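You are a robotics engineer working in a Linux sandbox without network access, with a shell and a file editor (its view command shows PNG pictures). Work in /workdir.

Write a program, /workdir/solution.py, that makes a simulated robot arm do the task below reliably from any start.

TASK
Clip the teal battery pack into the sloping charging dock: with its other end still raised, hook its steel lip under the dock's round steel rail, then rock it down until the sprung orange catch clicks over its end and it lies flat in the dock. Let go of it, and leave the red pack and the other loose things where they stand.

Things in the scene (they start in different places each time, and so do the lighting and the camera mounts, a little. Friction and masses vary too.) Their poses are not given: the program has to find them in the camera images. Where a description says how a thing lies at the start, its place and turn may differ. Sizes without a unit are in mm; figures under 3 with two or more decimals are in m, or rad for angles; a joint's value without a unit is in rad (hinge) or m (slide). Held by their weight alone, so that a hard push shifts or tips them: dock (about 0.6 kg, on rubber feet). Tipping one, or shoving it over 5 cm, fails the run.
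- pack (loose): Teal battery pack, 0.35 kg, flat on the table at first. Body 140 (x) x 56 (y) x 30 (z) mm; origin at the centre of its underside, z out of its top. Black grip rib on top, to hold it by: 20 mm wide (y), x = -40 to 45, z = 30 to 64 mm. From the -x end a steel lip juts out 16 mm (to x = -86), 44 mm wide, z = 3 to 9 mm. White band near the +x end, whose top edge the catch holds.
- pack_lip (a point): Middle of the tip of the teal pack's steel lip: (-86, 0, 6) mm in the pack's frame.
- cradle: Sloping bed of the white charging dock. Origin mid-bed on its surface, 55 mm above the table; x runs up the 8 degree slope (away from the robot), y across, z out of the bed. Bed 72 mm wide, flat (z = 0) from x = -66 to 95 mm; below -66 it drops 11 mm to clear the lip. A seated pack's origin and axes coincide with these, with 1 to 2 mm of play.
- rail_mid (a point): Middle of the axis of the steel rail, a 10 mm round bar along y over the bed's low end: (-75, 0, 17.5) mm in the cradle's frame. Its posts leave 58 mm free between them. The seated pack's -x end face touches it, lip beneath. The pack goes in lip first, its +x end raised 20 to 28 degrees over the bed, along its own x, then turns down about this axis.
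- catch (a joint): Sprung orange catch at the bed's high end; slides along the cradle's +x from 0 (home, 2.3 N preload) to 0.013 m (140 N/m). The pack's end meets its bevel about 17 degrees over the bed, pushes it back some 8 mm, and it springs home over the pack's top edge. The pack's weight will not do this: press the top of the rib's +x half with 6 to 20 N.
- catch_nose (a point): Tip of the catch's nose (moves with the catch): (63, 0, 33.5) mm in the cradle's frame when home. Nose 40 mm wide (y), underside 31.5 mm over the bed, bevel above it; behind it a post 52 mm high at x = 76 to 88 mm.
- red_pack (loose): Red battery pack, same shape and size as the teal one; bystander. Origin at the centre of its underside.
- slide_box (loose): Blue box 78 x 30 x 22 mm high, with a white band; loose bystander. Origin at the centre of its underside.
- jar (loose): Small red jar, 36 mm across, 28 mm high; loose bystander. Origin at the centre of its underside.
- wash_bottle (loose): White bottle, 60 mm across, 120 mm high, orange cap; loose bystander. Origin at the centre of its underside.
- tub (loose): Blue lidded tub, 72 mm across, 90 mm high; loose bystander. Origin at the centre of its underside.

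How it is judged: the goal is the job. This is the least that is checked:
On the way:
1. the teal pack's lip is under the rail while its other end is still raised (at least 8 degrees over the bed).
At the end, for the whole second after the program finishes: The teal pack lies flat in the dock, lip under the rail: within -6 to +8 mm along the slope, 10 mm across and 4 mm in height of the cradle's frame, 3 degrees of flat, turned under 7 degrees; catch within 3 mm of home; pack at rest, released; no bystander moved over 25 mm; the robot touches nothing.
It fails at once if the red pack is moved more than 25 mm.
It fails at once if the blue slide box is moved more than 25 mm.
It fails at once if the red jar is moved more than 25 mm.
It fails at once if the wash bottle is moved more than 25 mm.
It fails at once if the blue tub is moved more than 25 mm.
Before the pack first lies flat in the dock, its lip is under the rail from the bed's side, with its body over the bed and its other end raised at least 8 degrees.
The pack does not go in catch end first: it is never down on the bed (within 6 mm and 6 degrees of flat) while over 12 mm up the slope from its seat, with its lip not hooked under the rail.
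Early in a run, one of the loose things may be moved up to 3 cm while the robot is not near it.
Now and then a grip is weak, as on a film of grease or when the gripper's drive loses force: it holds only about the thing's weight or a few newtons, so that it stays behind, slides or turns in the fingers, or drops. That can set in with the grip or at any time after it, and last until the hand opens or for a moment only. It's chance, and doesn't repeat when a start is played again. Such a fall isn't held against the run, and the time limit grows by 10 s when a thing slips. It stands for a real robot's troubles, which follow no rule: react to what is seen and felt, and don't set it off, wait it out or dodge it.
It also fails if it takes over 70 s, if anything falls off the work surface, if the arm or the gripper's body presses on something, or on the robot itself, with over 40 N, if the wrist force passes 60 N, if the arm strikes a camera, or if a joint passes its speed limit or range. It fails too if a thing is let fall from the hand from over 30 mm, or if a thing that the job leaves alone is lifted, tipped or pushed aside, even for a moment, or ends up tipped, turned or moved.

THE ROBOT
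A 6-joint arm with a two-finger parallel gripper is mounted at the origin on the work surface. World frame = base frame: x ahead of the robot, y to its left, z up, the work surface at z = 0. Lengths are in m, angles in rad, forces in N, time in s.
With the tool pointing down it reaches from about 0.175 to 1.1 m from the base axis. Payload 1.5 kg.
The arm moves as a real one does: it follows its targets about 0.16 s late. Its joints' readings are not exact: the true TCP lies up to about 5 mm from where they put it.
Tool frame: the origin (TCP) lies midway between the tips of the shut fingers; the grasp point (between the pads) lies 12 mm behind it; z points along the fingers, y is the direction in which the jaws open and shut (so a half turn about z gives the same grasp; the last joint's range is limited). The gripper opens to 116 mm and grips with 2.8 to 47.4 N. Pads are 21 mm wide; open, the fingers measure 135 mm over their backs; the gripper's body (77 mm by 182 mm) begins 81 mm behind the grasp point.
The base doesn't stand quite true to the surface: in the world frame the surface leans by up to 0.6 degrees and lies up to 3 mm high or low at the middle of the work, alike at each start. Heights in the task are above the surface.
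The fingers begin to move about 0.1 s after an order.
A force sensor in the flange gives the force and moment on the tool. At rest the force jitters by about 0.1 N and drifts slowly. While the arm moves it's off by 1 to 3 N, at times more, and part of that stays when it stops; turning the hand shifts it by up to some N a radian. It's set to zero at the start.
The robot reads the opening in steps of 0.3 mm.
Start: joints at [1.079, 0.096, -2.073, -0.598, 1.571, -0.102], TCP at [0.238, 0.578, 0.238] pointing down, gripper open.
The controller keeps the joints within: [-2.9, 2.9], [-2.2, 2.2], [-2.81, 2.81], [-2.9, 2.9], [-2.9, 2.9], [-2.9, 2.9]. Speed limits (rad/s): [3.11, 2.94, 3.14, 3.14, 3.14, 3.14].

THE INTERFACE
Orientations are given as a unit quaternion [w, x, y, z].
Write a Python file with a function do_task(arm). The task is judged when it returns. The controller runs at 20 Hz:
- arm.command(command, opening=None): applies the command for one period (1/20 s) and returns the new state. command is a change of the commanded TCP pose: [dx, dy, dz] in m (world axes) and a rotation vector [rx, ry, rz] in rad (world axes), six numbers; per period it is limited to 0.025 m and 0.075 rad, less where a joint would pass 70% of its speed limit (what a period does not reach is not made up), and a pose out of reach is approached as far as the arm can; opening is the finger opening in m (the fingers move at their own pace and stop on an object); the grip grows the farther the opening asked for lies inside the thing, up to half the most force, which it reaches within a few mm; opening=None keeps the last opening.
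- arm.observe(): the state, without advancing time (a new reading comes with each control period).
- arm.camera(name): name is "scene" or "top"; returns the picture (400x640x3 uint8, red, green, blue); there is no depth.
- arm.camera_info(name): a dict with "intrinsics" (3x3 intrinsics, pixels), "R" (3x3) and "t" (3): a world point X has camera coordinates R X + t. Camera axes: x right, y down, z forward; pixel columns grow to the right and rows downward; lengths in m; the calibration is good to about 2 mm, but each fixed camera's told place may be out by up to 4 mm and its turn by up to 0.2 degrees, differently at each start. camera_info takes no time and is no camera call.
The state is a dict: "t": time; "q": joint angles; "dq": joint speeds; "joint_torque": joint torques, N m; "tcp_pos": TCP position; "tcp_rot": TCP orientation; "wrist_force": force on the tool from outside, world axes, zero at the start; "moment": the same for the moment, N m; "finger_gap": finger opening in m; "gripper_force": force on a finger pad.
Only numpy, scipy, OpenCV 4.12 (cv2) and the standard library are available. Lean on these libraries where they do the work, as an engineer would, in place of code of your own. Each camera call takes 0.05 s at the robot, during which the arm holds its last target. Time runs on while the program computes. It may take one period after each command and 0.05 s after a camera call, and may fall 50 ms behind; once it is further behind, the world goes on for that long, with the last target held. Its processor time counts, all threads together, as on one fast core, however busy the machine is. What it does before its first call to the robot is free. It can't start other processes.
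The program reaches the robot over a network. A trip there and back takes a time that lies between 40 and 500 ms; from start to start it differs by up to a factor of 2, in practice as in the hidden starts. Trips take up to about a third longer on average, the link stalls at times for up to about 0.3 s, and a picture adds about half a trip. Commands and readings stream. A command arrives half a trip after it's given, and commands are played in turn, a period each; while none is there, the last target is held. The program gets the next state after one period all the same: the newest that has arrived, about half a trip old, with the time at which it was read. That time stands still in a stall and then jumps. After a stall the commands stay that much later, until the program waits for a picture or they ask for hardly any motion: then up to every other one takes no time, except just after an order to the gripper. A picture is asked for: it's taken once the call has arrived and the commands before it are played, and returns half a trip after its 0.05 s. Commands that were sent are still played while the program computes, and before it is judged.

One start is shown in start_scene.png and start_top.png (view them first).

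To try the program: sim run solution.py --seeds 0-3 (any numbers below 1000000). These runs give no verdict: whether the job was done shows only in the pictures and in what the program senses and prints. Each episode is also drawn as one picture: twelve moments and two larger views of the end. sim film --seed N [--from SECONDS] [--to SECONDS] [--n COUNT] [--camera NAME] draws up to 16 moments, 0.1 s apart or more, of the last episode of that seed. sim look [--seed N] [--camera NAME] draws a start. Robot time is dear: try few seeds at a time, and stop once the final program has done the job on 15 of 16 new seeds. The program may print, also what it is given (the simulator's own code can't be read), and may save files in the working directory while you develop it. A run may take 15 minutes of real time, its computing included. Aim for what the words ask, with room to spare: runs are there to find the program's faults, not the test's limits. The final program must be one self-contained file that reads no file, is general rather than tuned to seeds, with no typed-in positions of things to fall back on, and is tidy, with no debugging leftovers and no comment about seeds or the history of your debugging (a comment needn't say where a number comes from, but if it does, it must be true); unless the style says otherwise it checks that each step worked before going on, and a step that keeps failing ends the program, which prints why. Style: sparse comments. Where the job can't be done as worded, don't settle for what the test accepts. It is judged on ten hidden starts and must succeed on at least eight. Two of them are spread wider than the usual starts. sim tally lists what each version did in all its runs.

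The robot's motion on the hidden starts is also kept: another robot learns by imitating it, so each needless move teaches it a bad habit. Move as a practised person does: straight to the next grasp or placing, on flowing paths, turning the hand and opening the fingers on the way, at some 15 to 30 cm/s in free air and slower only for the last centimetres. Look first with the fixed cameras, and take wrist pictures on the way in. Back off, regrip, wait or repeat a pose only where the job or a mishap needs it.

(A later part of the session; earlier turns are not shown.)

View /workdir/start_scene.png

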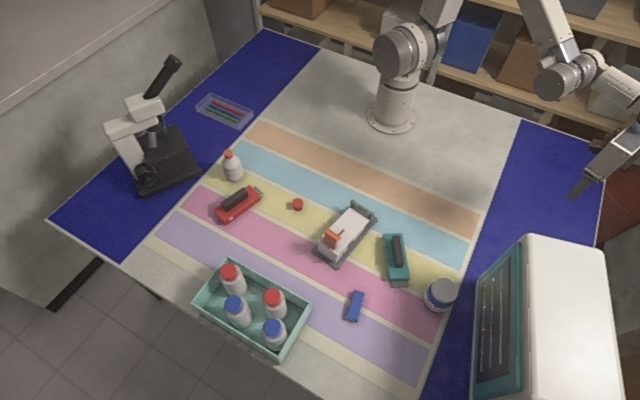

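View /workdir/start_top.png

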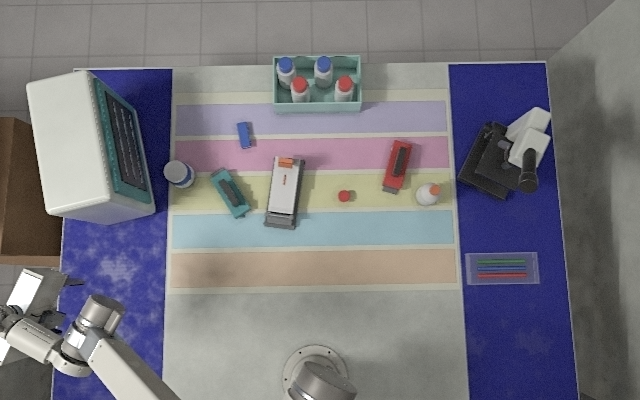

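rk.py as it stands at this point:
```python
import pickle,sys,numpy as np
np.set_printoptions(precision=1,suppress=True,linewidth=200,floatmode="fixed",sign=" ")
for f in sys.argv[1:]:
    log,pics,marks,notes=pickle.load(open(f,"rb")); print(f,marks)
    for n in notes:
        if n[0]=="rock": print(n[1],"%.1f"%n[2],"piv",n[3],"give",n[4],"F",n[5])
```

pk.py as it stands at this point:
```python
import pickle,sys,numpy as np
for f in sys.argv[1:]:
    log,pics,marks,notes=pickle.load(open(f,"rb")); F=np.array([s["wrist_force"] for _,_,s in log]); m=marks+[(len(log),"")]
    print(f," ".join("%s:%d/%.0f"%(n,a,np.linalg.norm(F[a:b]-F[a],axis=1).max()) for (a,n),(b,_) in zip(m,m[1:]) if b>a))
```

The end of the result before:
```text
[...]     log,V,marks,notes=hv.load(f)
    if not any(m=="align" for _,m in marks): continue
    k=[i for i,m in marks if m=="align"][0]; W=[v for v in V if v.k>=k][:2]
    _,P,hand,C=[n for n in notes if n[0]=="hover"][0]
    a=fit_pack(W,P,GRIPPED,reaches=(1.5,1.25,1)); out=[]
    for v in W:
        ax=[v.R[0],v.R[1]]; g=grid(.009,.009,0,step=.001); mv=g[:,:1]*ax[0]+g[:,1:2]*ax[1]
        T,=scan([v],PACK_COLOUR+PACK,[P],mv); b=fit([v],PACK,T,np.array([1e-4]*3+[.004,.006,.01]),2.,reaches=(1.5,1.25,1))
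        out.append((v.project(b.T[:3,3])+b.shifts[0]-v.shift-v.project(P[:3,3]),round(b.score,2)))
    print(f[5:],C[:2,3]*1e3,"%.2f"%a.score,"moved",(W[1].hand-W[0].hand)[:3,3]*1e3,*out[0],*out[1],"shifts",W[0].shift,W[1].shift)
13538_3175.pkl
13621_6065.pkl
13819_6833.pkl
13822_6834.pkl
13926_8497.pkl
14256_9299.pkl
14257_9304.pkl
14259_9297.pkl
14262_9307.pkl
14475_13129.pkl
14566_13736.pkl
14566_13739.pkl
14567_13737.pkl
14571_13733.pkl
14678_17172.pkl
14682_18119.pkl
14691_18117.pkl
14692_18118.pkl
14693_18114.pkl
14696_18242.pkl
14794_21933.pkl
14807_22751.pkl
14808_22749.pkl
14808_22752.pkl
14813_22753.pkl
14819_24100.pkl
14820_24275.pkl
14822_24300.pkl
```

```bash
cd /workdir && sed -n 282,602p solution.py
```

```bash
cd /workdir && python rk.py logs/148*.pkl; python pk.py logs/14[78]*.pkl; cat hv.py vis.py
```

```text


def teal_patches(view):
    """Middle and direction of each teal patch of about a pack's size."""
    for patch in view.patches(view.teal > 13, 25 * MM, 1.2e-3, 1.5e-2):
        (x, y), size, angle = cv2.minAreaRect(patch[:, :2].astype(np.float32))
        yield pose((x, y, 0), (angle + 90 * (size[0] < size[1])) * DEG * UP)


def fit_pack(views, T, spread, shift_spread=1e-3, screens=(), parts=PACK, reaches=(2, 1.5, 1.25, 1)):
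    """A fit whose score also needs teal inside the body's outline and none in the rib's."""
    found = fit(views, parts, T, spread, shift_spread, screens, reaches)
    falls = [view.falls(part, found.T, np.zeros((1, 3)), screens) for view in views for part in PACK_COLOUR]
    falls = np.concatenate(falls, 1)
    return found._replace(score=found.score * min(1, falls.sum() / max(falls.size, 30) / 4))


def either_way(views, T, spread, shift_spread=1e-3):
    """The pack near T, with its lip at whichever end fits better."""
    return best(fit_pack(views, start, spread, shift_spread, parts=PACK_AND_LIP)
                for start in (T, T @ pose(rotvec=np.pi * UP)))


def sharpen(views, T):
    return scan(views, PACK_COLOUR + PACK, [T], grid(6 * MM, 4.5 * MM, 7.5 * MM, step=1.5 * MM))[0]


def find_flat_pack(views):
    starts = scan(views, PACK_COLOUR + PACK, teal_patches(views[0]), grid(16 * MM, 16 * MM, 0, step=2 * MM), 2)
    return best(either_way(views, T, ON_TABLE, 0.3) for T in starts)


def find_fallen_pack(views, near, cradle):
    """The pack in any attitude, on the table within 25 cm of a point or on the dock."""
    def resting(T, roll, tilt):
        T = T @ pose(rotvec=(0, tilt * DEG, 0)) @ pose(rotvec=(roll * DEG, 0, 0)) @ pose(-15 * MM * UP)
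        return pose(-apply(T, np.vstack([BODY, RIB]))[:, 2].min() * UP + 2 * MM * UP) @ T

    patches = [T @ pose(rotvec=turn * DEG * UP) for view in views for T in teal_patches(view)
               if norm(T[:2, 3] - near[:2]) < 0.25 for turn in (-8, 0, 8)]
    moves = grid(30 * MM, 30 * MM, 0)
    flat = best(either_way(views, T, ON_TABLE) for T in scan(views, PACK_COLOUR + PACK, patches, moves, 2))
    guesses = [resting(T, roll, tilt) for T in patches
               for roll, tilt in ((90, 0), (-90, 0), (30, 0), (-30, 0), (0, 18), (0, -18))]
    starts = scan(views, PACK_COLOUR, guesses, moves, 3) if flat.score < CLEARLY_FOUND else []
    if norm(cradle[:2, 3] - near[:2]) < 0.2:
        for tilt in range(0, 25, 6):
            guesses = [cradle @ pose(rotvec=turn * DEG * UP) @ hooked(tilt * DEG, 12 * MM, 4 * MM)
                       for turn in range(-16, 17, 8)]
            starts += scan(views, PACK_COLOUR, guesses, grid(24 * MM, 16 * MM, 12 * MM, step=4 * MM))
    askew = best(fit_pack(views, sharpen(views, T), ANYHOW) for T in starts)
    if askew.score < flat.score + 0.06:
        return flat
    return askew if askew.T is None or is_hooked(inv(cradle) @ askew.T) else either_way(views, askew.T, ANYHOW)


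def find_held_pack(views, hand, grip):
    """The pack in the fingers, and whether it has turned in them."""
    def turned(angle, spread):
        guess = hand @ pose(-12 * MM * UP, (0, angle * DEG, 0)) @ pose(12 * MM * UP) @ inv(grip)
        start, = scan(views, PACK_COLOUR, [guess], grid(27 * MM, 18 * MM, 18 * MM))
        return fit_pack(views, sharpen(views, start), spread, reaches=(1.5, 1.25, 1))

    gripped = turned(0, GRIPPED)
    slipped = fit_pack(views, gripped.T, SLIPPED)
    if slipped.score > gripped.score + 0.04 or gripped.score < CLEARLY_FOUND:
        slipped = best([slipped] + [turned(angle, SLIPPED) for angle in range(-40, 41, 8)])
    print("  held scores %.2f %.2f" % (gripped.score, slipped.score), rotvec_of(inv(gripped.T) @ slipped.T) / DEG) #DBG
    return (slipped, True) if slipped.score > gripped.score + 0.07 else (gripped, False)


def is_latched(views, dock, pressed):
    """The pack lies flat in its seat rather than propped on the bevel, and the catch is home.
    A close call goes to a pack that was felt to reach the bed."""
    cradle = dock @ CRADLE
    seated, *raised = (fit_pack(views, cradle @ hooked(tilt * DEG), IN_DOCK, screens=[apply(dock, CATCH)])
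                       for tilt in (0, 13, 18))
    catch = fit(views, [CATCH_POST], dock @ pose((3 * MM, 0, 0)), ALONG_X, reaches=(3, 2, 1.5))
    seat = inv(cradle) @ seated.T #DBG
    print("final", seat[:3,3]*1e3, rotvec_of(seat)/DEG, "%.2f" % seated.score, np.array([r.score for r in raised]), "catch %.1f %.2f" % ((inv(dock) @ catch.T)[0, 3]*1e3, catch.score)) #DBG
    return (seated.score > max(FOUND, best(raised).score - 0.04 * pressed) and is_hooked(inv(cradle) @ seated.T)
            and (inv(dock) @ catch.T)[0, 3] < 3 * MM)


def solids(pack):
    return [apply(pack, box((-86, 70), (-28, 28), (0, 30))), apply(pack, RIB)]


# ---------------------------------------------------------------- motion

# Each joint's place in the link before it and its axis; then the hand on the last link.
SIDEWAYS, HAND_LENGTH = 0.0639, 0.2414
LINKS = [((0, 0, 0.287), (0, 0, 1)), ((0, SIDEWAYS, 0), (0, 1, 0)), ((0, 0, 0.4728), (0, -1, 0)),
         ((0, 0, 0.4937), (0, 1, 0)), ((0, 0, 0.1685), (0, 0, 1)), ((0, 0, 0), (0, -1, 0))]
HAND = pose(rotvec=-np.pi / 2 * UP) @ pose((HAND_LENGTH, 0, 0), (0, np.pi / 2, 0)) @ pose(rotvec=np.pi * UP)
WRIST_LIMIT = 2.88
# Friction holds a reversing joint back by this angle. The servo makes it up, but only in slow, free motion.
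LOST_MOTION = np.array([6.5, 7.5, 10, 4, 2, 2]) * 1e-3
SERVO_RECOVERY = 0.25


def kinematics(q):
    """The hand's pose, the joints' places and the Jacobian."""
    T, places, axes = np.eye(4), [], []
    for angle, (place, axis) in zip(q, LINKS):
        T = T @ pose(place, angle * np.array(axis))
        places.append(T[:3, 3])
        axes.append(T[:3, :3] @ axis)
    T = T @ HAND
    return T, places, np.c_[np.cross(axes, T[:3, 3] - places), axes].T


def difference(A, B):
    return np.r_[A[:3, 3] - B[:3, 3], rotvec_of(A @ inv(B))]


def wrist_angle(hand):
    """What the last joint reads with the hand at this pose."""
    x, y, _ = apply(hand, -HAND_LENGTH * UP)
    base = np.arctan2(y, x) - np.arcsin(SIDEWAYS / np.hypot(x, y))
    return np.arctan2(*(np.array([np.sin(base), -np.cos(base), 0]) @ hand[:3, :2]))


def robot_solids(hand, q, gap):
    """Rough shapes of the fingers, the gripper and the links that can come into view."""
    joints = kinematics(q)[1][2:5]
    cube, back = box(*[(-45, 45)] * 3), gap / MM / 2 + 12
    return [apply(hand, box((-11, 11), (-back, back), (-95, 0))),
            apply(hand, box((-45, 0), (-16, 16), (-130, -85))),
            apply(hand, box((-32, 32), (-93, 93), (-205, -95))),
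            apply(hand, box((-35, 35), (-35, 35), (-300, -205))),
            *(np.vstack([a + cube, b + cube]) for a, b in zip(joints, joints[1:]))]


class Robot:
    """Streams hand poses. They are kept in the cameras' frame, which is `offset` from the arm's readings."""

    def __init__(self, arm):
        self.arm = arm
        self.state = arm.observe()
        self.offset = np.zeros(3)
        self.shifts = dict.fromkeys(CAMERAS, np.zeros(2))
        self.target = self.before = self.hand()
        self.q = np.array(self.state["q"])
        self.drag, self.boost, self.lead = np.zeros((3, 6))
        self.precise = self.touching = False
        self.recent = deque([self.state] * 9, 9)
        self.tare()

    def hand(self):
        w, x, y, z = self.state["tcp_rot"]
        return pose(self.state["tcp_pos"] + self.offset, Rotation.from_quat([x, y, z, w]).as_rotvec())

    def correct(self, error):
        """The hand has been found to be this far from where it was thought to be."""
        self.offset = self.offset + error
        self.target = self.before = pose(error) @ self.target

    def tare(self):
        self.zero = self.state

    def bumped(self):
        """Whether the load has changed in the last 0.4 s; it is tared to what it was before.
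        The moment is the steadier signal."""
        self.zero = self.recent[0]
        return norm(self.state["moment"] - self.zero["moment"]) > 0.3 or norm(self.force()) > 4

    def stalled(self):
        return self.recent[-1]["t"] == self.recent[-2]["t"]

    def force(self):
        return self.state["wrist_force"] - self.zero["wrist_force"]

    def step(self, T, opening=None):
        """One period. In precise work a joint that reverses is led by its lost motion."""
        reached, _, J = kinematics(self.q)
        dq = np.linalg.solve(J, difference(pose(-self.offset) @ T, reached))
        drag = np.clip(self.drag + dq / 1e-3, -0.5, 0.5)
        if not self.touching:
            self.boost *= np.exp(-PERIOD / SERVO_RECOVERY)
        if self.precise:
            self.boost += LOST_MOTION * (drag - self.drag)
        lead = J @ self.boost
        self.state = self.arm.command(difference(T, self.target) + lead - self.lead, opening)
        self.recent.append(self.state)
        self.q, self.drag, self.lead = self.q + dq, drag, lead
        self.before, self.target = self.target, T

    def run(self, poses, until=lambda: False, opening=None):
        for T in poses:
            self.step(T, opening)
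            if until():
                return True
        return False

    def creep(self, poses, until):
        """Run, but never push on while no readings arrive."""
        for T in poses:
            self.step(T)
            while self.stalled():
                self.step(T)
            if until():
                return True
        return False

    def wait(self, seconds, until=lambda: False, opening=None):
        return self.run([self.target] * round(seconds / PERIOD), until, opening)

    def move(self, goal, until=lambda: False, opening=None, **how):
        return self.run(self.path(goal, **how), until, opening)

    def brake(self):
        stride = inv(self.before) @ self.target
        for share in (0.75, 0.5, 0.25):
            self.step(self.target @ pose(share * stride[:3, 3], share * rotvec_of(stride)))

    def path(self, goal, via=(), speed=0.28, landing=0.28, straight=(0, 0), spin=1.25):
        """Poses for each period along a line with rounded corners, slowing to the speed `landing` at the goal.
        The hand turns on the way, except over the `straight` first and last stretches."""
        start = self.target
        turn = wrap(heading(goal) - heading(start))
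        turn += 2 * np.pi * round((wrist_angle(start) - wrist_angle(goal) - turn) / (2 * np.pi))
        lean = rotvec_of(inv(start) @ pose(rotvec=-turn * UP) @ goal)
        corners = np.array([start[:3, 3], *via, goal[:3, 3]])
        degree = 2 if len(via) else 1
        knots = np.pad(np.linspace(0, 1, len(corners) - degree + 1), degree, "edge")
        points = BSpline(knots, corners, degree)(np.linspace(0, 1, 400))
        length = norm(np.diff(points, axis=0), axis=1) + 1e-7
        arc = np.r_[0, np.cumsum(length)]
        first, last = np.minimum(straight, 0.4 * arc[-1])
        share = ease((arc - first) / (arc[-1] - first - last))
        allowed = np.minimum(speed, landing + 4 * (arc[-1] - arc[1:]))
        clock = np.r_[0, np.cumsum(np.hypot(length / allowed, np.diff(share) * np.hypot(turn, norm(lean)) / spin))]
        pace = np.convolve(np.ones(int(clock[-1] / PERIOD) + 1), np.hanning(8)[1:-1])
        poses = []
        for t in np.cumsum(pace) / pace.sum() * clock[-1]:
            k = np.interp(t, clock, share)
            T = pose(rotvec=k * turn * UP) @ start @ pose(rotvec=k * lean)
            T[:3, 3] = [np.interp(t, clock, c) for c in points.T]
            poses.append(T)
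        return poses

    def look(self, names=CAMERAS):
        views = []
        for name in names:
            image = self.arm.camera(name)
            self.state = self.arm.observe()
            screens = robot_solids(self.hand(), self.state["q"], self.state["finger_gap"])
            views.append(View(image, self.arm.camera_info(name), self.shifts[name], screens))
        return views


# ---------------------------------------------------------------- the job

RIB_WIDTH, PAD_WIDTH = 19.8 * MM, 21 * MM
OPEN = 66 * MM
RELEASE = 44 * MM
GRIPS = [pose((16 * MM, 0, 38 * MM), np.pi * axis) for axis in np.eye(3)[:2]]
TILT = 24 * DEG
HOVER = hooked(TILT, 32 * MM, 12 * MM)
CLEAR = 0.14  # over the tallest bystander
PRESS = 10.0
TRIES = 5


def arm_share(error, picked, hand, slipped):
    """How much of the held pack's error of place is the arm's error against the cameras. The rest is in the grip:
    that same error, made at the pick and carried round by the hand, and any slip."""
    along_jaws = hand[:3, :3] @ np.diag([1, 0, 1])
    arm, drift, slip = np.diag([36, 36, 9]), 4 * np.eye(3), (100 if slipped else 2) * along_jaws @ along_jaws.T
    effect = np.eye(3) - along_jaws @ picked[:3, :3].T
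    return (arm @ effect.T + drift) @ np.linalg.solve(effect @ arm @ effect.T + drift + slip, error)


class Job:
    def __init__(self, arm):
        self.robot = Robot(arm)
        self.dock = self.pack = self.grip = self.picked = None

    @property
    def cradle(self):
        return self.dock @ CRADLE

    def lost(self):
        return not 16 * MM < self.robot.state["finger_gap"] < 26 * MM

    def firm(self):
        return not self.lost() and self.robot.state["gripper_force"] > 15

    def felt(self):
        return self.robot.force() @ self.cradle[:3, :3]

    def held_pack(self):
        return inv(self.cradle) @ self.robot.hand() @ inv(self.grip)

    def hand_for(self, pack_in_cradle):
        return self.cradle @ pack_in_cradle @ self.grip

    # -------- looking

    def survey(self):
        views = self.robot.look()
        dock = find_dock(views)
        if dock.score < FOUND:
            raise Mishap("the dock is not to be seen")
        for name, view, shift in zip(CAMERAS, views, dock.shifts):
            self.robot.shifts[name] = view.shift = shift
        pack = find_flat_pack(views)
        if pack.score < FOUND:
            raise Mishap("the teal pack is not to be seen")
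        self.dock, self.pack = dock.T, pack.T

    def follow_dock(self, views, screens=()):
        seen = fit(views, DOCK, nudged(views, DOCK, self.dock, screens), ON_TABLE, screens=screens)
        self.robot.arm.note("dock", seen.T, self.dock, seen.score) #DBG
        print("dock", (inv(self.dock)@seen.T)[:3,3]*1e3, "%.1f %.2f" % (rotvec_of(inv(self.dock)@seen.T)[2]/DEG, seen.score)) #DBG
        if seen.score > FOUND and not same_place(seen.T, self.dock, 1.5 * MM, 1.2 * DEG):
            self.dock = seen.T

    def relocate(self, views, near):
        """Find the pack after a mishap, drawing the arm out of the way if need be."""
```

```text
logs/14807_22751.pkl [(0, 'approach'), (75, 'grasp'), (95, 'close'), (106, 'carry'), (153, 'align'), (156, 'hook'), (206, 'rock'), (244, 'press'), (250, 'release')]
3 24.3 piv [-0.9  0.0  0.4] give [ 0.1  0.0  0.0] F [ 6.1  0.8  8.4]
6 24.3 piv [-0.9 -0.0  0.4] give [ 0.3  0.0  0.0] F [ 6.6  1.3  8.5]
9 23.9 piv [-1.1 -0.2  0.4] give [ 0.4  0.0  0.0] F [ 4.8  1.0  7.4]
12 23.1 piv [-0.8 -0.4  0.4] give [ 0.4  0.0  0.0] F [ 0.4  0.6  3.4]
15 21.8 piv [ 0.2 -0.0  0.8] give [ 0.4  0.0 -0.0] F [-0.5 -0.4  1.2]
18 19.9 piv [ 1.6 -0.2  1.7] give [ 0.4  0.0 -0.1] F [-4.1 -0.3  3.3]
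21 17.6 piv [ 1.8 -0.1  1.9] give [ 0.2  0.0 -0.3] F [-3.6  0.1  3.0]
24 14.9 piv [ 2.1 -0.1  2.0] give [ 0.0  0.1 -0.4] F [-3.0 -0.0  4.3]
27 12.7 piv [ 3.0 -0.3  2.5] give [-0.2  0.1 -0.6] F [-0.1 -1.1  2.3]
30 9.3 piv [ 2.8 -0.3  2.2] give [-0.5  0.1 -0.9] F [-0.7 -0.9  2.0]
33 7.0 piv [ 2.8 -0.3  2.2] give [-0.8  0.1 -1.1] F [-1.2 -0.9  2.8]
36 4.7 piv [ 2.8 -0.3  2.0] give [-1.0  0.2 -1.3] F [-1.0 -0.9  3.7]
logs/14808_22749.pkl [(0, 'approach'), (58, 'grasp'), (78, 'close'), (88, 'carry'), (156, 'align'), (159, 'hook'), (202, 'rock'), (240, 'press'), (246, 'release')]
3 24.0 piv [-0.4  0.2  0.6] give [ 0.0  0.0  0.0] F [ 2.7  1.7  2.0]
6 24.1 piv [-0.5  0.0  0.6] give [ 0.0  0.0  0.0] F [ 5.3  2.5  4.0]
9 23.6 piv [-1.0 -0.2  0.5] give [ 0.1  0.0  0.0] F [ 4.4  1.8  3.5]
12 22.6 piv [-1.2 -0.2  0.7] give [ 0.1  0.0  0.0] F [ 0.1  0.3  1.0]
15 21.0 piv [ 0.1 -0.3  1.4] give [ 0.2  0.0 -0.1] F [-0.3  1.1  0.2]
18 19.1 piv [ 1.6 -0.9  2.4] give [ 0.1  0.1 -0.3] F [-4.3 -0.4  2.8]
21 16.5 piv [ 2.4 -1.4  3.0] give [-0.1  0.3 -0.6] F [-4.4  0.7  3.4]
24 13.9 piv [ 2.8 -1.3  3.0] give [-0.4  0.4 -0.9] F [-4.1  0.6  3.8]
27 11.0 piv [ 3.4 -1.7  3.2] give [-0.7  0.6 -1.2] F [-4.2  1.2  7.8]
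30 8.4 piv [ 3.3 -1.3  3.0] give [-1.0  0.8 -1.5] F [-1.7  0.4  4.7]
33 6.4 piv [ 3.6 -1.2  2.0] give [-1.4  0.9 -1.7] F [ 1.7 -0.0  7.9]
36 3.9 piv [ 4.0 -1.2  1.0] give [-1.8  1.1 -1.8] F [  4.2   1.2  10.3]
logs/14808_22752.pkl [(0, 'approach'), (69, 'grasp'), (91, 'close'), (102, 'carry'), (165, 'align'), (168, 'hook'), (216, 'rock'), (254, 'press'), (259, 'release')]
3 24.1 piv [-0.4  0.4  0.7] give [ 0.0  0.0  0.0] F [ 3.0 -0.1  1.9]
6 24.1 piv [-0.6  0.2  0.8] give [ 0.0  0.0  0.0] F [ 5.3  0.6  3.4]
9 23.9 piv [-0.7  0.2  0.8] give [ 0.1  0.0  0.0] F [ 5.3  1.1  3.6]
12 22.7 piv [-1.1 -0.4  0.3] give [ 0.1  0.0  0.0] F [ 3.6  0.1  2.4]
15 21.3 piv [-0.4 -0.0  0.8] give [ 0.2  0.0 -0.0] F [ 0.7 -0.7 -0.8]
18 19.2 piv [ 0.7  0.2  1.5] give [ 0.3  0.0 -0.1] F [ 0.4 -0.5  0.5]
21 16.7 piv [ 0.7  0.2  1.7] give [ 0.2 -0.0 -0.2] F [-2.5 -0.6  2.6]
24 14.7 piv [ 0.8  0.2  1.8] give [ 0.2 -0.0 -0.4] F [-3.3 -0.4  3.7]
27 11.5 piv [ 1.0  0.1  1.9] give [ 0.1 -0.0 -0.6] F [ 1.5 -1.3  2.1]
30 8.6 piv [ 1.3  0.1  1.8] give [ 0.0 -0.0 -0.7] F [-1.0 -1.2  3.1]
33 6.0 piv [ 1.5  0.0  1.7] give [-0.1 -0.1 -0.9] F [-2.4 -0.1  5.7]
36 3.7 piv [ 1.6  0.0  2.1] give [-0.2 -0.1 -1.1] F [-1.9 -0.7  5.2]
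logs/14813_22753.pkl [(0, 'approach'), (70, 'grasp'), (91, 'close'), (101, 'carry'), (168, 'align'), (171, 'hook'), (222, 'rock'), (245, 'release'), (270, 'grasp'), (288, 'close'), (299, 'rock'), (332, 'press'), (340, 'release')]
3 24.2 piv [-1.1  0.7  0.1] give [ 0.0  0.0  0.0] F [ 4.0 -1.6  3.5]
6 24.2 piv [-1.2  0.8  0.1] give [ 0.0  0.0  0.0] F [ 4.1 -1.6  3.5]
9 23.6 piv [-2.0  1.1 -0.0] give [ 0.0  0.0  0.0] F [ 3.4 -0.3  3.2]
12 22.5 piv [-1.2  1.0  0.5] give [ 0.0  0.0  0.0] F [ 0.1 -0.2  0.1]
15 20.9 piv [ 0.3  0.9  1.2] give [ 0.1 -0.1 -0.0] F [-1.4  0.4  0.3]
18 18.9 piv [ 2.2  1.4  2.3] give [-0.0 -0.3 -0.2] F [-1.0 -0.2  0.4]
21 16.3 piv [ 4.0  2.0  3.4] give [-0.3 -0.5 -0.5] F [-3.4 -2.2  7.6]
3 19.6 piv [ 2.4  4.2 -2.9] give [ 0.0  0.0  0.0] F [-2.6 -0.0  2.5]
6 19.6 piv [ 2.6  4.2 -3.1] give [ 0.0  0.0  0.0] F [-2.6 -0.2  2.7]
9 19.2 piv [ 2.2  3.0 -2.7] give [ 0.0  0.0  0.0] F [-0.9  2.1  0.4]
12 18.3 piv [ 1.2  0.1 -0.0] give [ 0.0  0.0 -0.0] F [-1.0  0.1 -3.1]
15 16.7 piv [-0.1  0.9  1.4] give [ 0.0 -0.1 -0.1] F [-2.7 -0.5 -1.8]
18 14.3 piv [ 0.3  0.8  1.7] give [ 0.1 -0.2 -0.2] F [-4.2 -0.5 -0.3]
21 12.0 piv [ 1.6  0.5  2.0] give [ 0.0 -0.3 -0.4] F [-4.6 -1.9  2.4]
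24 10.1 piv [ 2.1  0.5  2.2] give [-0.2 -0.3 -0.6] F [-0.3  0.2 -0.9]
27 6.7 piv [ 2.8  0.6  2.1] give [-0.4 -0.4 -0.8] F [-1.0 -0.3  2.7]
30 5.0 piv [ 3.3  0.7  2.3] give [-0.7 -0.5 -1.0] F [ 0.0 -1.1  4.0]
33 2.7 piv [ 4.0  0.8  1.8] give [-1.1 -0.6 -1.2] F [ 3.5 -0.6  6.4]
logs/14819_24100.pkl [(0, 'approach'), (55, 'grasp'), (75, 'close'), (86, 'carry'), (127, 'align'), (130, 'hook'), (189, 'rock'), (227, 'press'), (235, 'release')]
3 24.2 piv [-1.0  0.2  0.2] give [ 0.0  0.0  0.0] F [ 3.1  0.4  2.3]
6 24.2 piv [-1.2  0.2  0.1] give [ 0.0  0.0  0.0] F [ 3.5  0.2  2.6]
9 23.9 piv [-1.3  0.0  0.1] give [ 0.0  0.0  0.0] F [ 3.4  1.1  2.1]
12 22.8 piv [-1.0 -0.2 -0.0] give [ 0.0  0.0  0.0] F [-0.3  0.3 -0.5]
15 21.4 piv [ 0.6 -0.2  1.1] give [ 0.0  0.0 -0.0] F [-0.5 -0.2  0.2]
18 19.5 piv [ 1.2 -0.2  1.4] give [-0.0  0.0 -0.1] F [-1.0 -0.1  0.3]
21 17.0 piv [ 0.8 -0.1  1.4] give [-0.1  0.1 -0.3] F [-3.6 -1.0  3.2]
24 14.3 piv [ 1.0 -0.0  1.5] give [-0.1  0.1 -0.4] F [-2.7 -0.6  3.9]
27 11.5 piv [ 1.2 -0.1  1.6] give [-0.2  0.1 -0.5] F [ 0.1 -0.9  1.3]
30 10.5 piv [ 1.4 -0.1  1.6] give [-0.3  0.1 -0.6] F [-0.3 -1.6  1.4]
33 6.4 piv [ 1.4 -0.1  1.6] give [-0.4  0.1 -0.8] F [-0.3 -1.6  1.4]
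36 5.1 piv [ 1.8  0.0  1.6] give [-0.6  0.1 -0.9] F [-1.1 -0.6  1.2]
logs/14820_24275.pkl [(0, 'approach'), (81, 'grasp'), (101, 'close'), (112, 'carry'), (171, 'align'), (174, 'hook'), (233, 'rock'), (271, 'press'), (280, 'release')]
3 24.3 piv [-0.3  0.3  0.4] give [ 0.0  0.0  0.0] F [ 3.5 -0.1  0.8]
6 24.3 piv [-0.6  0.2  0.4] give [ 0.0  0.0  0.0] F [ 5.0  0.1  2.6]
9 24.2 piv [-0.7  0.2  0.4] give [ 0.1  0.0  0.0] F [ 4.9  0.4  3.4]
12 23.0 piv [-0.4 -0.5  0.0] give [ 0.1  0.0  0.0] F [ 1.4  0.2  0.3]
15 21.4 piv [-0.1 -0.1  0.4] give [ 0.2  0.0  0.0] F [-0.1 -0.9  0.6]
18 19.9 piv [ 0.2  0.2  0.7] give [ 0.2  0.0  0.0] F [-0.8 -0.4 -0.5]
21 17.2 piv [ 0.1  0.3  0.7] give [ 0.3 -0.0 -0.0] F [-3.2 -0.1  3.5]
24 14.5 piv [ 0.2  0.3  0.9] give [ 0.3 -0.0 -0.0] F [-2.7 -0.8  4.3]
27 11.8 piv [ 1.4  0.2  1.7] give [ 0.3 -0.1 -0.1] F [-3.8  0.1  7.9]
30 9.3 piv [ 2.0 -0.1  2.2] give [ 0.0 -0.1 -0.3] F [-3.1 -1.2  2.0]
33 6.3 piv [ 2.1 -0.1  1.9] give [-0.1 -0.1 -0.4] F [-0.7 -1.0  7.6]
36 4.0 piv [ 2.5 -0.1  2.0] give [-0.4 -0.0 -0.6] F [-1.0 -0.5  7.7]
logs/14822_24300.pkl [(0, 'approach'), (88, 'grasp'), (109, 'close'), (123, 'carry'), (190, 'align'), (193, 'hook'), (244, 'rock'), (282, 'press'), (290, 'release')]
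3 24.2 piv [-0.4  0.6  0.4] give [ 0.0  0.0  0.0] F [ 2.9 -0.4  1.6]
6 24.3 piv [-0.8  0.7  0.3] give [ 0.0  0.0  0.0] F [ 3.5 -0.4  1.9]
9 23.8 piv [-1.3  1.0  0.2] give [ 0.0  0.0  0.0] F [ 3.3 -0.2  2.3]
12 22.5 piv [-0.5  1.2  0.6] give [ 0.0  0.0  0.0] F [ 0.2  0.8 -0.2]
15 21.0 piv [ 0.7  1.0  1.3] give [ 0.0 -0.1 -0.1] F [ 0.1  0.1 -0.1]
18 18.8 piv [ 1.4  0.9  1.6] give [-0.1 -0.2 -0.2] F [-0.3 -0.1  1.0]
21 16.1 piv [ 1.3  0.9  1.7] give [-0.2 -0.4 -0.3] F [-2.8  0.5  3.0]
24 13.4 piv [ 1.1  0.8  1.6] give [-0.2 -0.5 -0.5] F [-2.4  0.6  1.7]
27 11.0 piv [ 1.8  0.9  2.0] give [-0.4 -0.5 -0.6] F [-3.3 -0.7  7.0]
30 7.9 piv [ 1.6  1.0  1.9] give [-0.5 -0.7 -0.8] F [ 1.2  2.1  5.4]
33 5.5 piv [ 2.3  0.9  2.0] give [-0.7 -0.8 -1.0] F [-0.1  0.9  5.4]
36 3.3 piv [ 2.5  0.9  2.0] give [-1.0 -0.9 -1.2] F [-0.1  0.7  6.2]
logs/14794_21933.pkl approach:0/5 grasp:61/2 close:81/2 carry:91/11 align:161/1 hook:164/3 rock:214/8 press:252/24 release:257/29
logs/14807_22751.pkl approach:0/4 grasp:75/2 close:95/2 carry:106/8 align:153/2 hook:156/10 rock:206/11 press:244/13 release:250/27
logs/14808_22749.pkl approach:0/4 grasp:58/3 close:78/5 carry:88/10 align:156/1 hook:159/3 rock:202/10 press:240/10 release:246/25
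logs/14808_22752.pkl approach:0/3 grasp:69/2 close:91/2 carry:102/11 align:165/2 hook:168/2 rock:216/7 press:254/20 release:259/22
logs/14813_22753.pkl approach:0/2 grasp:70/2 close:91/3 carry:101/10 align:168/1 hook:171/5 rock:222/23 release:245/25 grasp:270/2 close:288/3 rock:299/9 press:332/4 release:340/14
logs/14819_24100.pkl approach:0/4 grasp:55/2 close:75/4 carry:86/10 align:127/1 hook:130/3 rock:189/7 press:227/13 release:235/20
logs/14820_24275.pkl approach:0/3 grasp:81/3 close:101/3 carry:112/12 align:171/1 hook:174/2 rock:233/17 press:271/7 release:280/11
logs/14822_24300.pkl approach:0/4 grasp:88/1 close:109/4 carry:123/8 align:190/1 hook:193/2 rock:244/9 press:282/10 release:290/13
import pickle,sys
from solution import *
def draw(v,items,c,h=44,S=480):
    u0=v.project(c).astype(int)-h
    im=cv2.getRectSubPix(cv2.merge(v.rgb[::-1]).astype(np.uint8),(2*h,2*h),(float(u0[0]+h-.5),float(u0[1]+h-.5)))
    im=cv2.resize(im,(S,S),interpolation=cv2.INTER_CUBIC); k=S/2/h
    for parts,T,col in items:
      for p in parts:
        for q in v.outline(p,T)[1]:
            cv2.circle(im,tuple(np.round((q-u0+.5)*k-.5).astype(int).tolist()),1,col,-1)
    return im
def load(f):
    log,pics,marks,notes=pickle.load(open(f,"rb"))
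    V=[View(p[1],p[2],np.zeros(2)) for p in pics]
    d=find_dock(V[:2]); H=[]
    for v,p in zip(V,pics):
        v.shift=d.shifts[CAMERAS.index(p[0])]; v.name=p[0]; v.k=p[4]
        s=p[3]; w,x,y,z=s["tcp_rot"]; v.hand=pose(s["tcp_pos"],Rotation.from_quat([x,y,z,w]).as_rotvec()); back=s["finger_gap"]*500+12
        v.screens=robot_solids(v.hand,s["q"],s["finger_gap"])
    return log,V,marks,notes
if __name__=="__main__":
  rows=[]
  for f in sys.argv[1:]:
    log,V,marks,notes=load(f)
    _,P,T,C=[n for n in notes if n[0]=="hover"][0]
    k=[i for i,m in marks if m=="align"][0]
    W=[v for v in V if v.k>=k]
    D=[n for n in notes if n[0]=="dock"][-1][1]
    c=C[:3,3]+.03*UP
    rows.append(np.hstack([draw(v,[(PACK,P,(0,255,0))],c) for v in W[:2]]+[draw(v,[(PACK,D@CRADLE,(0,255,0)),([CATCH_POST],D,(255,0,0))],c) for v in W[-2:]]))
  cv2.imwrite("pics/h.png",np.vstack(rows))
import itertools
from collections import namedtuple

import cv2
import numpy as np
from scipy.interpolate import BPoly
from scipy.spatial.transform import Rotation

MM = 1e-3
SLOPE = np.radians(8)
CAMERAS = ("top", "scene")


def pose(pos=(0, 0, 0), rotvec=(0, 0, 0)):
    T = np.eye(4)
    T[:3, :3] = cv2.Rodrigues(np.array(rotvec, float))[0]
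    T[:3, 3] = pos
    return T


def rotvec_of(R):
    return Rotation.from_matrix(R[:3, :3]).as_rotvec()


def apply(T, points):
    return np.asarray(points) @ T[:3, :3].T + T[:3, 3]


def heading(T):
    return np.arctan2(T[1, 0], T[0, 0])


def wrap(angle):
    return (angle + np.pi) % (2 * np.pi) - np.pi


def box(x, y, z):
    return np.array(list(itertools.product(x, y, z)), float) * MM


inv = np.linalg.inv

# A convex part: its outline is sought as a fall of `cue` from inside to outside.
Part = namedtuple("Part", "corners cue hidden_by radius", defaults=((), 0.0))

CRADLE = pose((0, 0, 55 * MM), (0, -SLOPE, 0))
BODY = box((-67, 67), (-25, 25), (3, 27))
RIB = box((-39, 44), (-9, 9), (30, 63))
LIP = box((-86, -70), (-22, 22), (3, 9))
PACK = [Part(BODY, "teal", (RIB,), 3 * MM), Part(RIB, "rib", (), 1 * MM)]
BED = apply(CRADLE, box((-66, 95), (-36, 36), (0,)))
POST = apply(CRADLE, box((76, 88), (-20, 20), (0, 52)))
NOSE = apply(CRADLE, box((63, 76), (-20, 20), (31.5, 40)))
CATCH = np.vstack([POST, NOSE])
RAIL = apply(CRADLE, box((-79, -73), (-42, 42), (14, 21)))
MARK = apply(CRADLE, box((14, 45), (-2.5, 2.5), (1,)))
PLINTH = np.vstack([BED, BED * (1, 1, 0) + (0, 0, 8 * MM)])
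BASE = box((-108, 108), (-46, 46), (2, 10))
DOCK = [Part(BED, "bright", (CATCH, RAIL)), Part(MARK, "dark", (CATCH,)), Part(POST, "orange", (NOSE,)),
        Part(BASE, "dark", (PLINTH, CATCH, RAIL))]


class View:
    def __init__(self, image, info, shift):
        self.K, self.R, self.t = (np.asarray(info[k], float) for k in ("intrinsics", "R", "t"))
        self.centre = -self.R.T @ self.t
        self.shift = shift
        self.rgb = image.astype(np.float32)
        r, g, b = cv2.split(self.rgb)
        grey = 0.3 * r + 0.6 * g + 0.1 * b
        self.cues = {"teal": g - 1.4 * r, "rib": 0.4 * r - g, "bright": grey, "dark": -grey, "orange": r - 0.5 * (g + b)}

    def project(self, points):
        p = (points @ self.R.T + self.t) @ self.K.T
        return p[..., :2] / p[..., 2:] + self.shift

    def lift(self, uv, z):
        rays = np.c_[np.atleast_2d(uv) - self.shift, np.ones(np.size(uv) // 2)] @ inv(self.K).T @ self.R
        return self.centre + rays * (z - self.centre[2]) / rays[:, 2:]

    def sample(self, image, uv):
        uv = uv.astype(np.float32)
        return cv2.remap(image, uv[..., 0], uv[..., 1], cv2.INTER_CUBIC, borderMode=cv2.BORDER_REPLICATE)

    def hull(self, corners):
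        uv = self.project(corners)
        order = cv2.convexHull(uv.astype(np.float32), returnPoints=False)[:, 0]
        along = np.roll(uv[order], -1, 0) - uv[order]
        length = np.linalg.norm(along, axis=1) + 1e-9
        return order, uv[order], along[:, ::-1] * (1, -1) / length[:, None], length

    def covered(self, uv, solids, margin=1.2):
        hidden = np.zeros(len(uv), bool)
        for corners in solids:
            _, start, normal, _ = self.hull(corners)
            hidden |= (uv @ normal.T - (start * normal).sum(1)).max(1) < margin
        return hidden

    def outline(self, part, T, screens):
        """Visible points along a part's outline: in the world, in the picture, and their normals."""
        corners = apply(T, part.corners)
        order, _, normal, length = self.hull(corners)
        count = (length / 2).astype(int)
        edge = np.repeat(np.arange(len(order)), count)
        share = np.concatenate([(np.arange(n) + 1) / (n + 1) for n in count])[:, None]
        points = corners[order][edge] * (1 - share) + corners[np.roll(order, -1)][edge] * share
        normal = normal[edge]
        uv = self.project(points) + normal * part.radius * self.K[0, 0] / (self.R[2] @ corners[0] + self.t[2])
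        seen = ~self.covered(uv, [apply(T, c) for c in part.hidden_by] + list(screens))
        return points[seen], uv[seen], normal[seen]

    def edges(self, cue, uv, normal, reach):
        """Offset along each normal, in pixels, to the steepest fall of the cue, and its strength."""
        steps = np.arange(-reach - 0.75, reach + 0.76, 0.25)
        line = uv[:, None] + steps[:, None] * normal[:, None]
        side = 0.7 * normal[:, None, ::-1] * (1, -1)
        profile = (self.sample(self.cues[cue], line + side) + self.sample(self.cues[cue], line - side)) / 2
        fall, steps = profile[:, :-4] - profile[:, 4:], steps[2:-2]
        peak = (fall[:, 1:-1] >= fall[:, :-2]) & (fall[:, 1:-1] >= fall[:, 2:])
        merit = np.where(peak, fall[:, 1:-1], 0) * np.exp(-0.5 * (steps[1:-1] / reach) ** 2)
        rows, k = np.arange(len(uv)), merit.argmax(1) + 1
        a, b, c = fall[rows, k - 1], fall[rows, k], fall[rows, k + 1]
        offset = steps[k] + 0.25 * np.clip(0.5 * (a - c) / np.minimum(a - 2 * b + c, -1e-6), -1, 1)
        return offset, np.where(merit.max(1) > 0, np.clip((b - 4) / 14, 0, 1), 0)


Fit = namedtuple("Fit", "T score shifts")
ON_TABLE = np.array([30 * MM, 30 * MM, 0.5 * MM, 0.004, 0.004, 0.3])


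def fit(views, parts, T0, spread, shift_spread=1e-3, screens=(), reaches=(4, 3, 2, 1.5, 1.5)):
    """Pose of a model from its outlines. `spread` is the doubt about T0, in the model's own axes;
    each camera's calibration may also shift its picture by about `shift_spread` pixels."""
    prior = np.diag(np.r_[spread, np.full(2 * len(views), shift_spread)] ** -2.0)
    x = np.zeros(len(prior))
    start_shifts = [v.shift for v in views]
    score = 0.0
    for reach in reaches:
        T = T0 @ pose(x[:3], x[3:6])
        rows, offsets, strengths = [], [], []
        for i, view in enumerate(views):
            view.shift = start_shifts[i] + x[6 + 2 * i:8 + 2 * i]
            for part in parts:
                points, uv, normal = view.outline(part, T, screens)
                if not len(points):
                    continue
                offset, strength = view.edges(part.cue, uv, normal, reach)
                grad = np.stack([((view.project(points + MM * axis) - view.project(points)) * normal).sum(1) / MM
                                 for axis in np.eye(3)], 1)
                J = np.zeros((len(points), len(x)))
                J[:, :3] = grad @ T0[:3, :3]
                J[:, 3:6] = np.cross(points - T[:3, 3], grad) @ T[:3, :3]
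                J[:, 6 + 2 * i:8 + 2 * i] = normal
                rows.append(J), offsets.append(offset), strengths.append(strength)
        if not rows:
            break
        J, offset, strength = np.vstack(rows), np.concatenate(offsets), np.concatenate(strengths)
        step = np.zeros(len(x))
        for scale in (reach, 0.5 * reach, 0.3 * reach):
            weight = strength / (1 + ((offset - J @ step) / scale) ** 2) ** 2 / 0.7 ** 2
            step = np.linalg.solve(J.T @ (J * weight[:, None]) + prior, J.T @ (weight * offset) - prior @ x)
        x += step
        score = (strength * np.exp(-0.5 * ((offset - J @ step) / 0.6) ** 2)).sum() / max(len(offset), 30)
    for view, shift in zip(views, start_shifts):
        view.shift = shift
    return Fit(T0 @ pose(x[:3], x[3:6]), score, np.array(start_shifts) + x[6:].reshape(-1, 2))


def blobs(view, mask, z, least, most):
    """Patches of a mask as points on the plane at height z, if their area there is within bounds."""
    count, labels, stats, centres = cv2.connectedComponentsWithStats(mask.astype(np.uint8))
    for k in np.flatnonzero(stats[1:, cv2.CC_STAT_AREA] > 12) + 1:
        a, b, c = view.lift(centres[k] + np.array([(0, 0), (1, 0), (0, 1)]), z)
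        area = stats[k, cv2.CC_STAT_AREA] * abs(np.cross(b - a, c - a)[2])
        if least < area < most and 0.2 < np.hypot(*a[:2]) < 1.0 and a[0] > 0.1:
            yield view.lift(np.argwhere(labels == k)[:, ::-1], z)


def find_dock(views):
    top = views[0]
    r, g, b = cv2.split(top.rgb)
    orange = (r > 1.35 * g) & (g > 1.2 * b) & (r > 70)
    catch = CATCH.mean(0) + (0, 0, 10 * MM)
    guesses = []
    for patch in blobs(top, orange, catch[2], 4e-4, 4e-3):
        for yaw in np.radians(np.arange(-60, 61, 5)):
            T = pose(rotvec=(0, 0, yaw))
            T[:3, 3] = patch.mean(0) - apply(T, catch)
            guesses.append((fit([top], DOCK[:1], T, ON_TABLE, reaches=(3,)).score, T))
    guesses.sort(key=lambda guess: -guess[0])
    fits = [fit(views, DOCK, T, ON_TABLE, 1.2, reaches=(4, 4, 3, 2, 1.5, 1.5)) for _, T in guesses[:4]]
    return max(fits, key=lambda f: f.score, default=None)


def teal_mask(view):
    r, g, b = cv2.split(view.rgb)
    return (g > 1.25 * r + 2) & (b < 1.2 * g) & (b > 0.75 * g)


def find_pack(views):
    fits = []
    for patch in blobs(views[0], teal_mask(views[0]), 25 * MM, 2.5e-3, 1.3e-2):
        (x, y), size, angle = cv2.minAreaRect(patch[:, :2].astype(np.float32))
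        yaw = np.radians(angle + 90 * (size[0] < size[1]))
        for turn in (0, np.pi):
            fits.append(fit(views, PACK + [Part(LIP, "dark", (BODY,))], pose((x, y, 0), (0, 0, yaw + turn)), ON_TABLE, 0.5))
    return sorted(fits, key=lambda f: -f.score)
```

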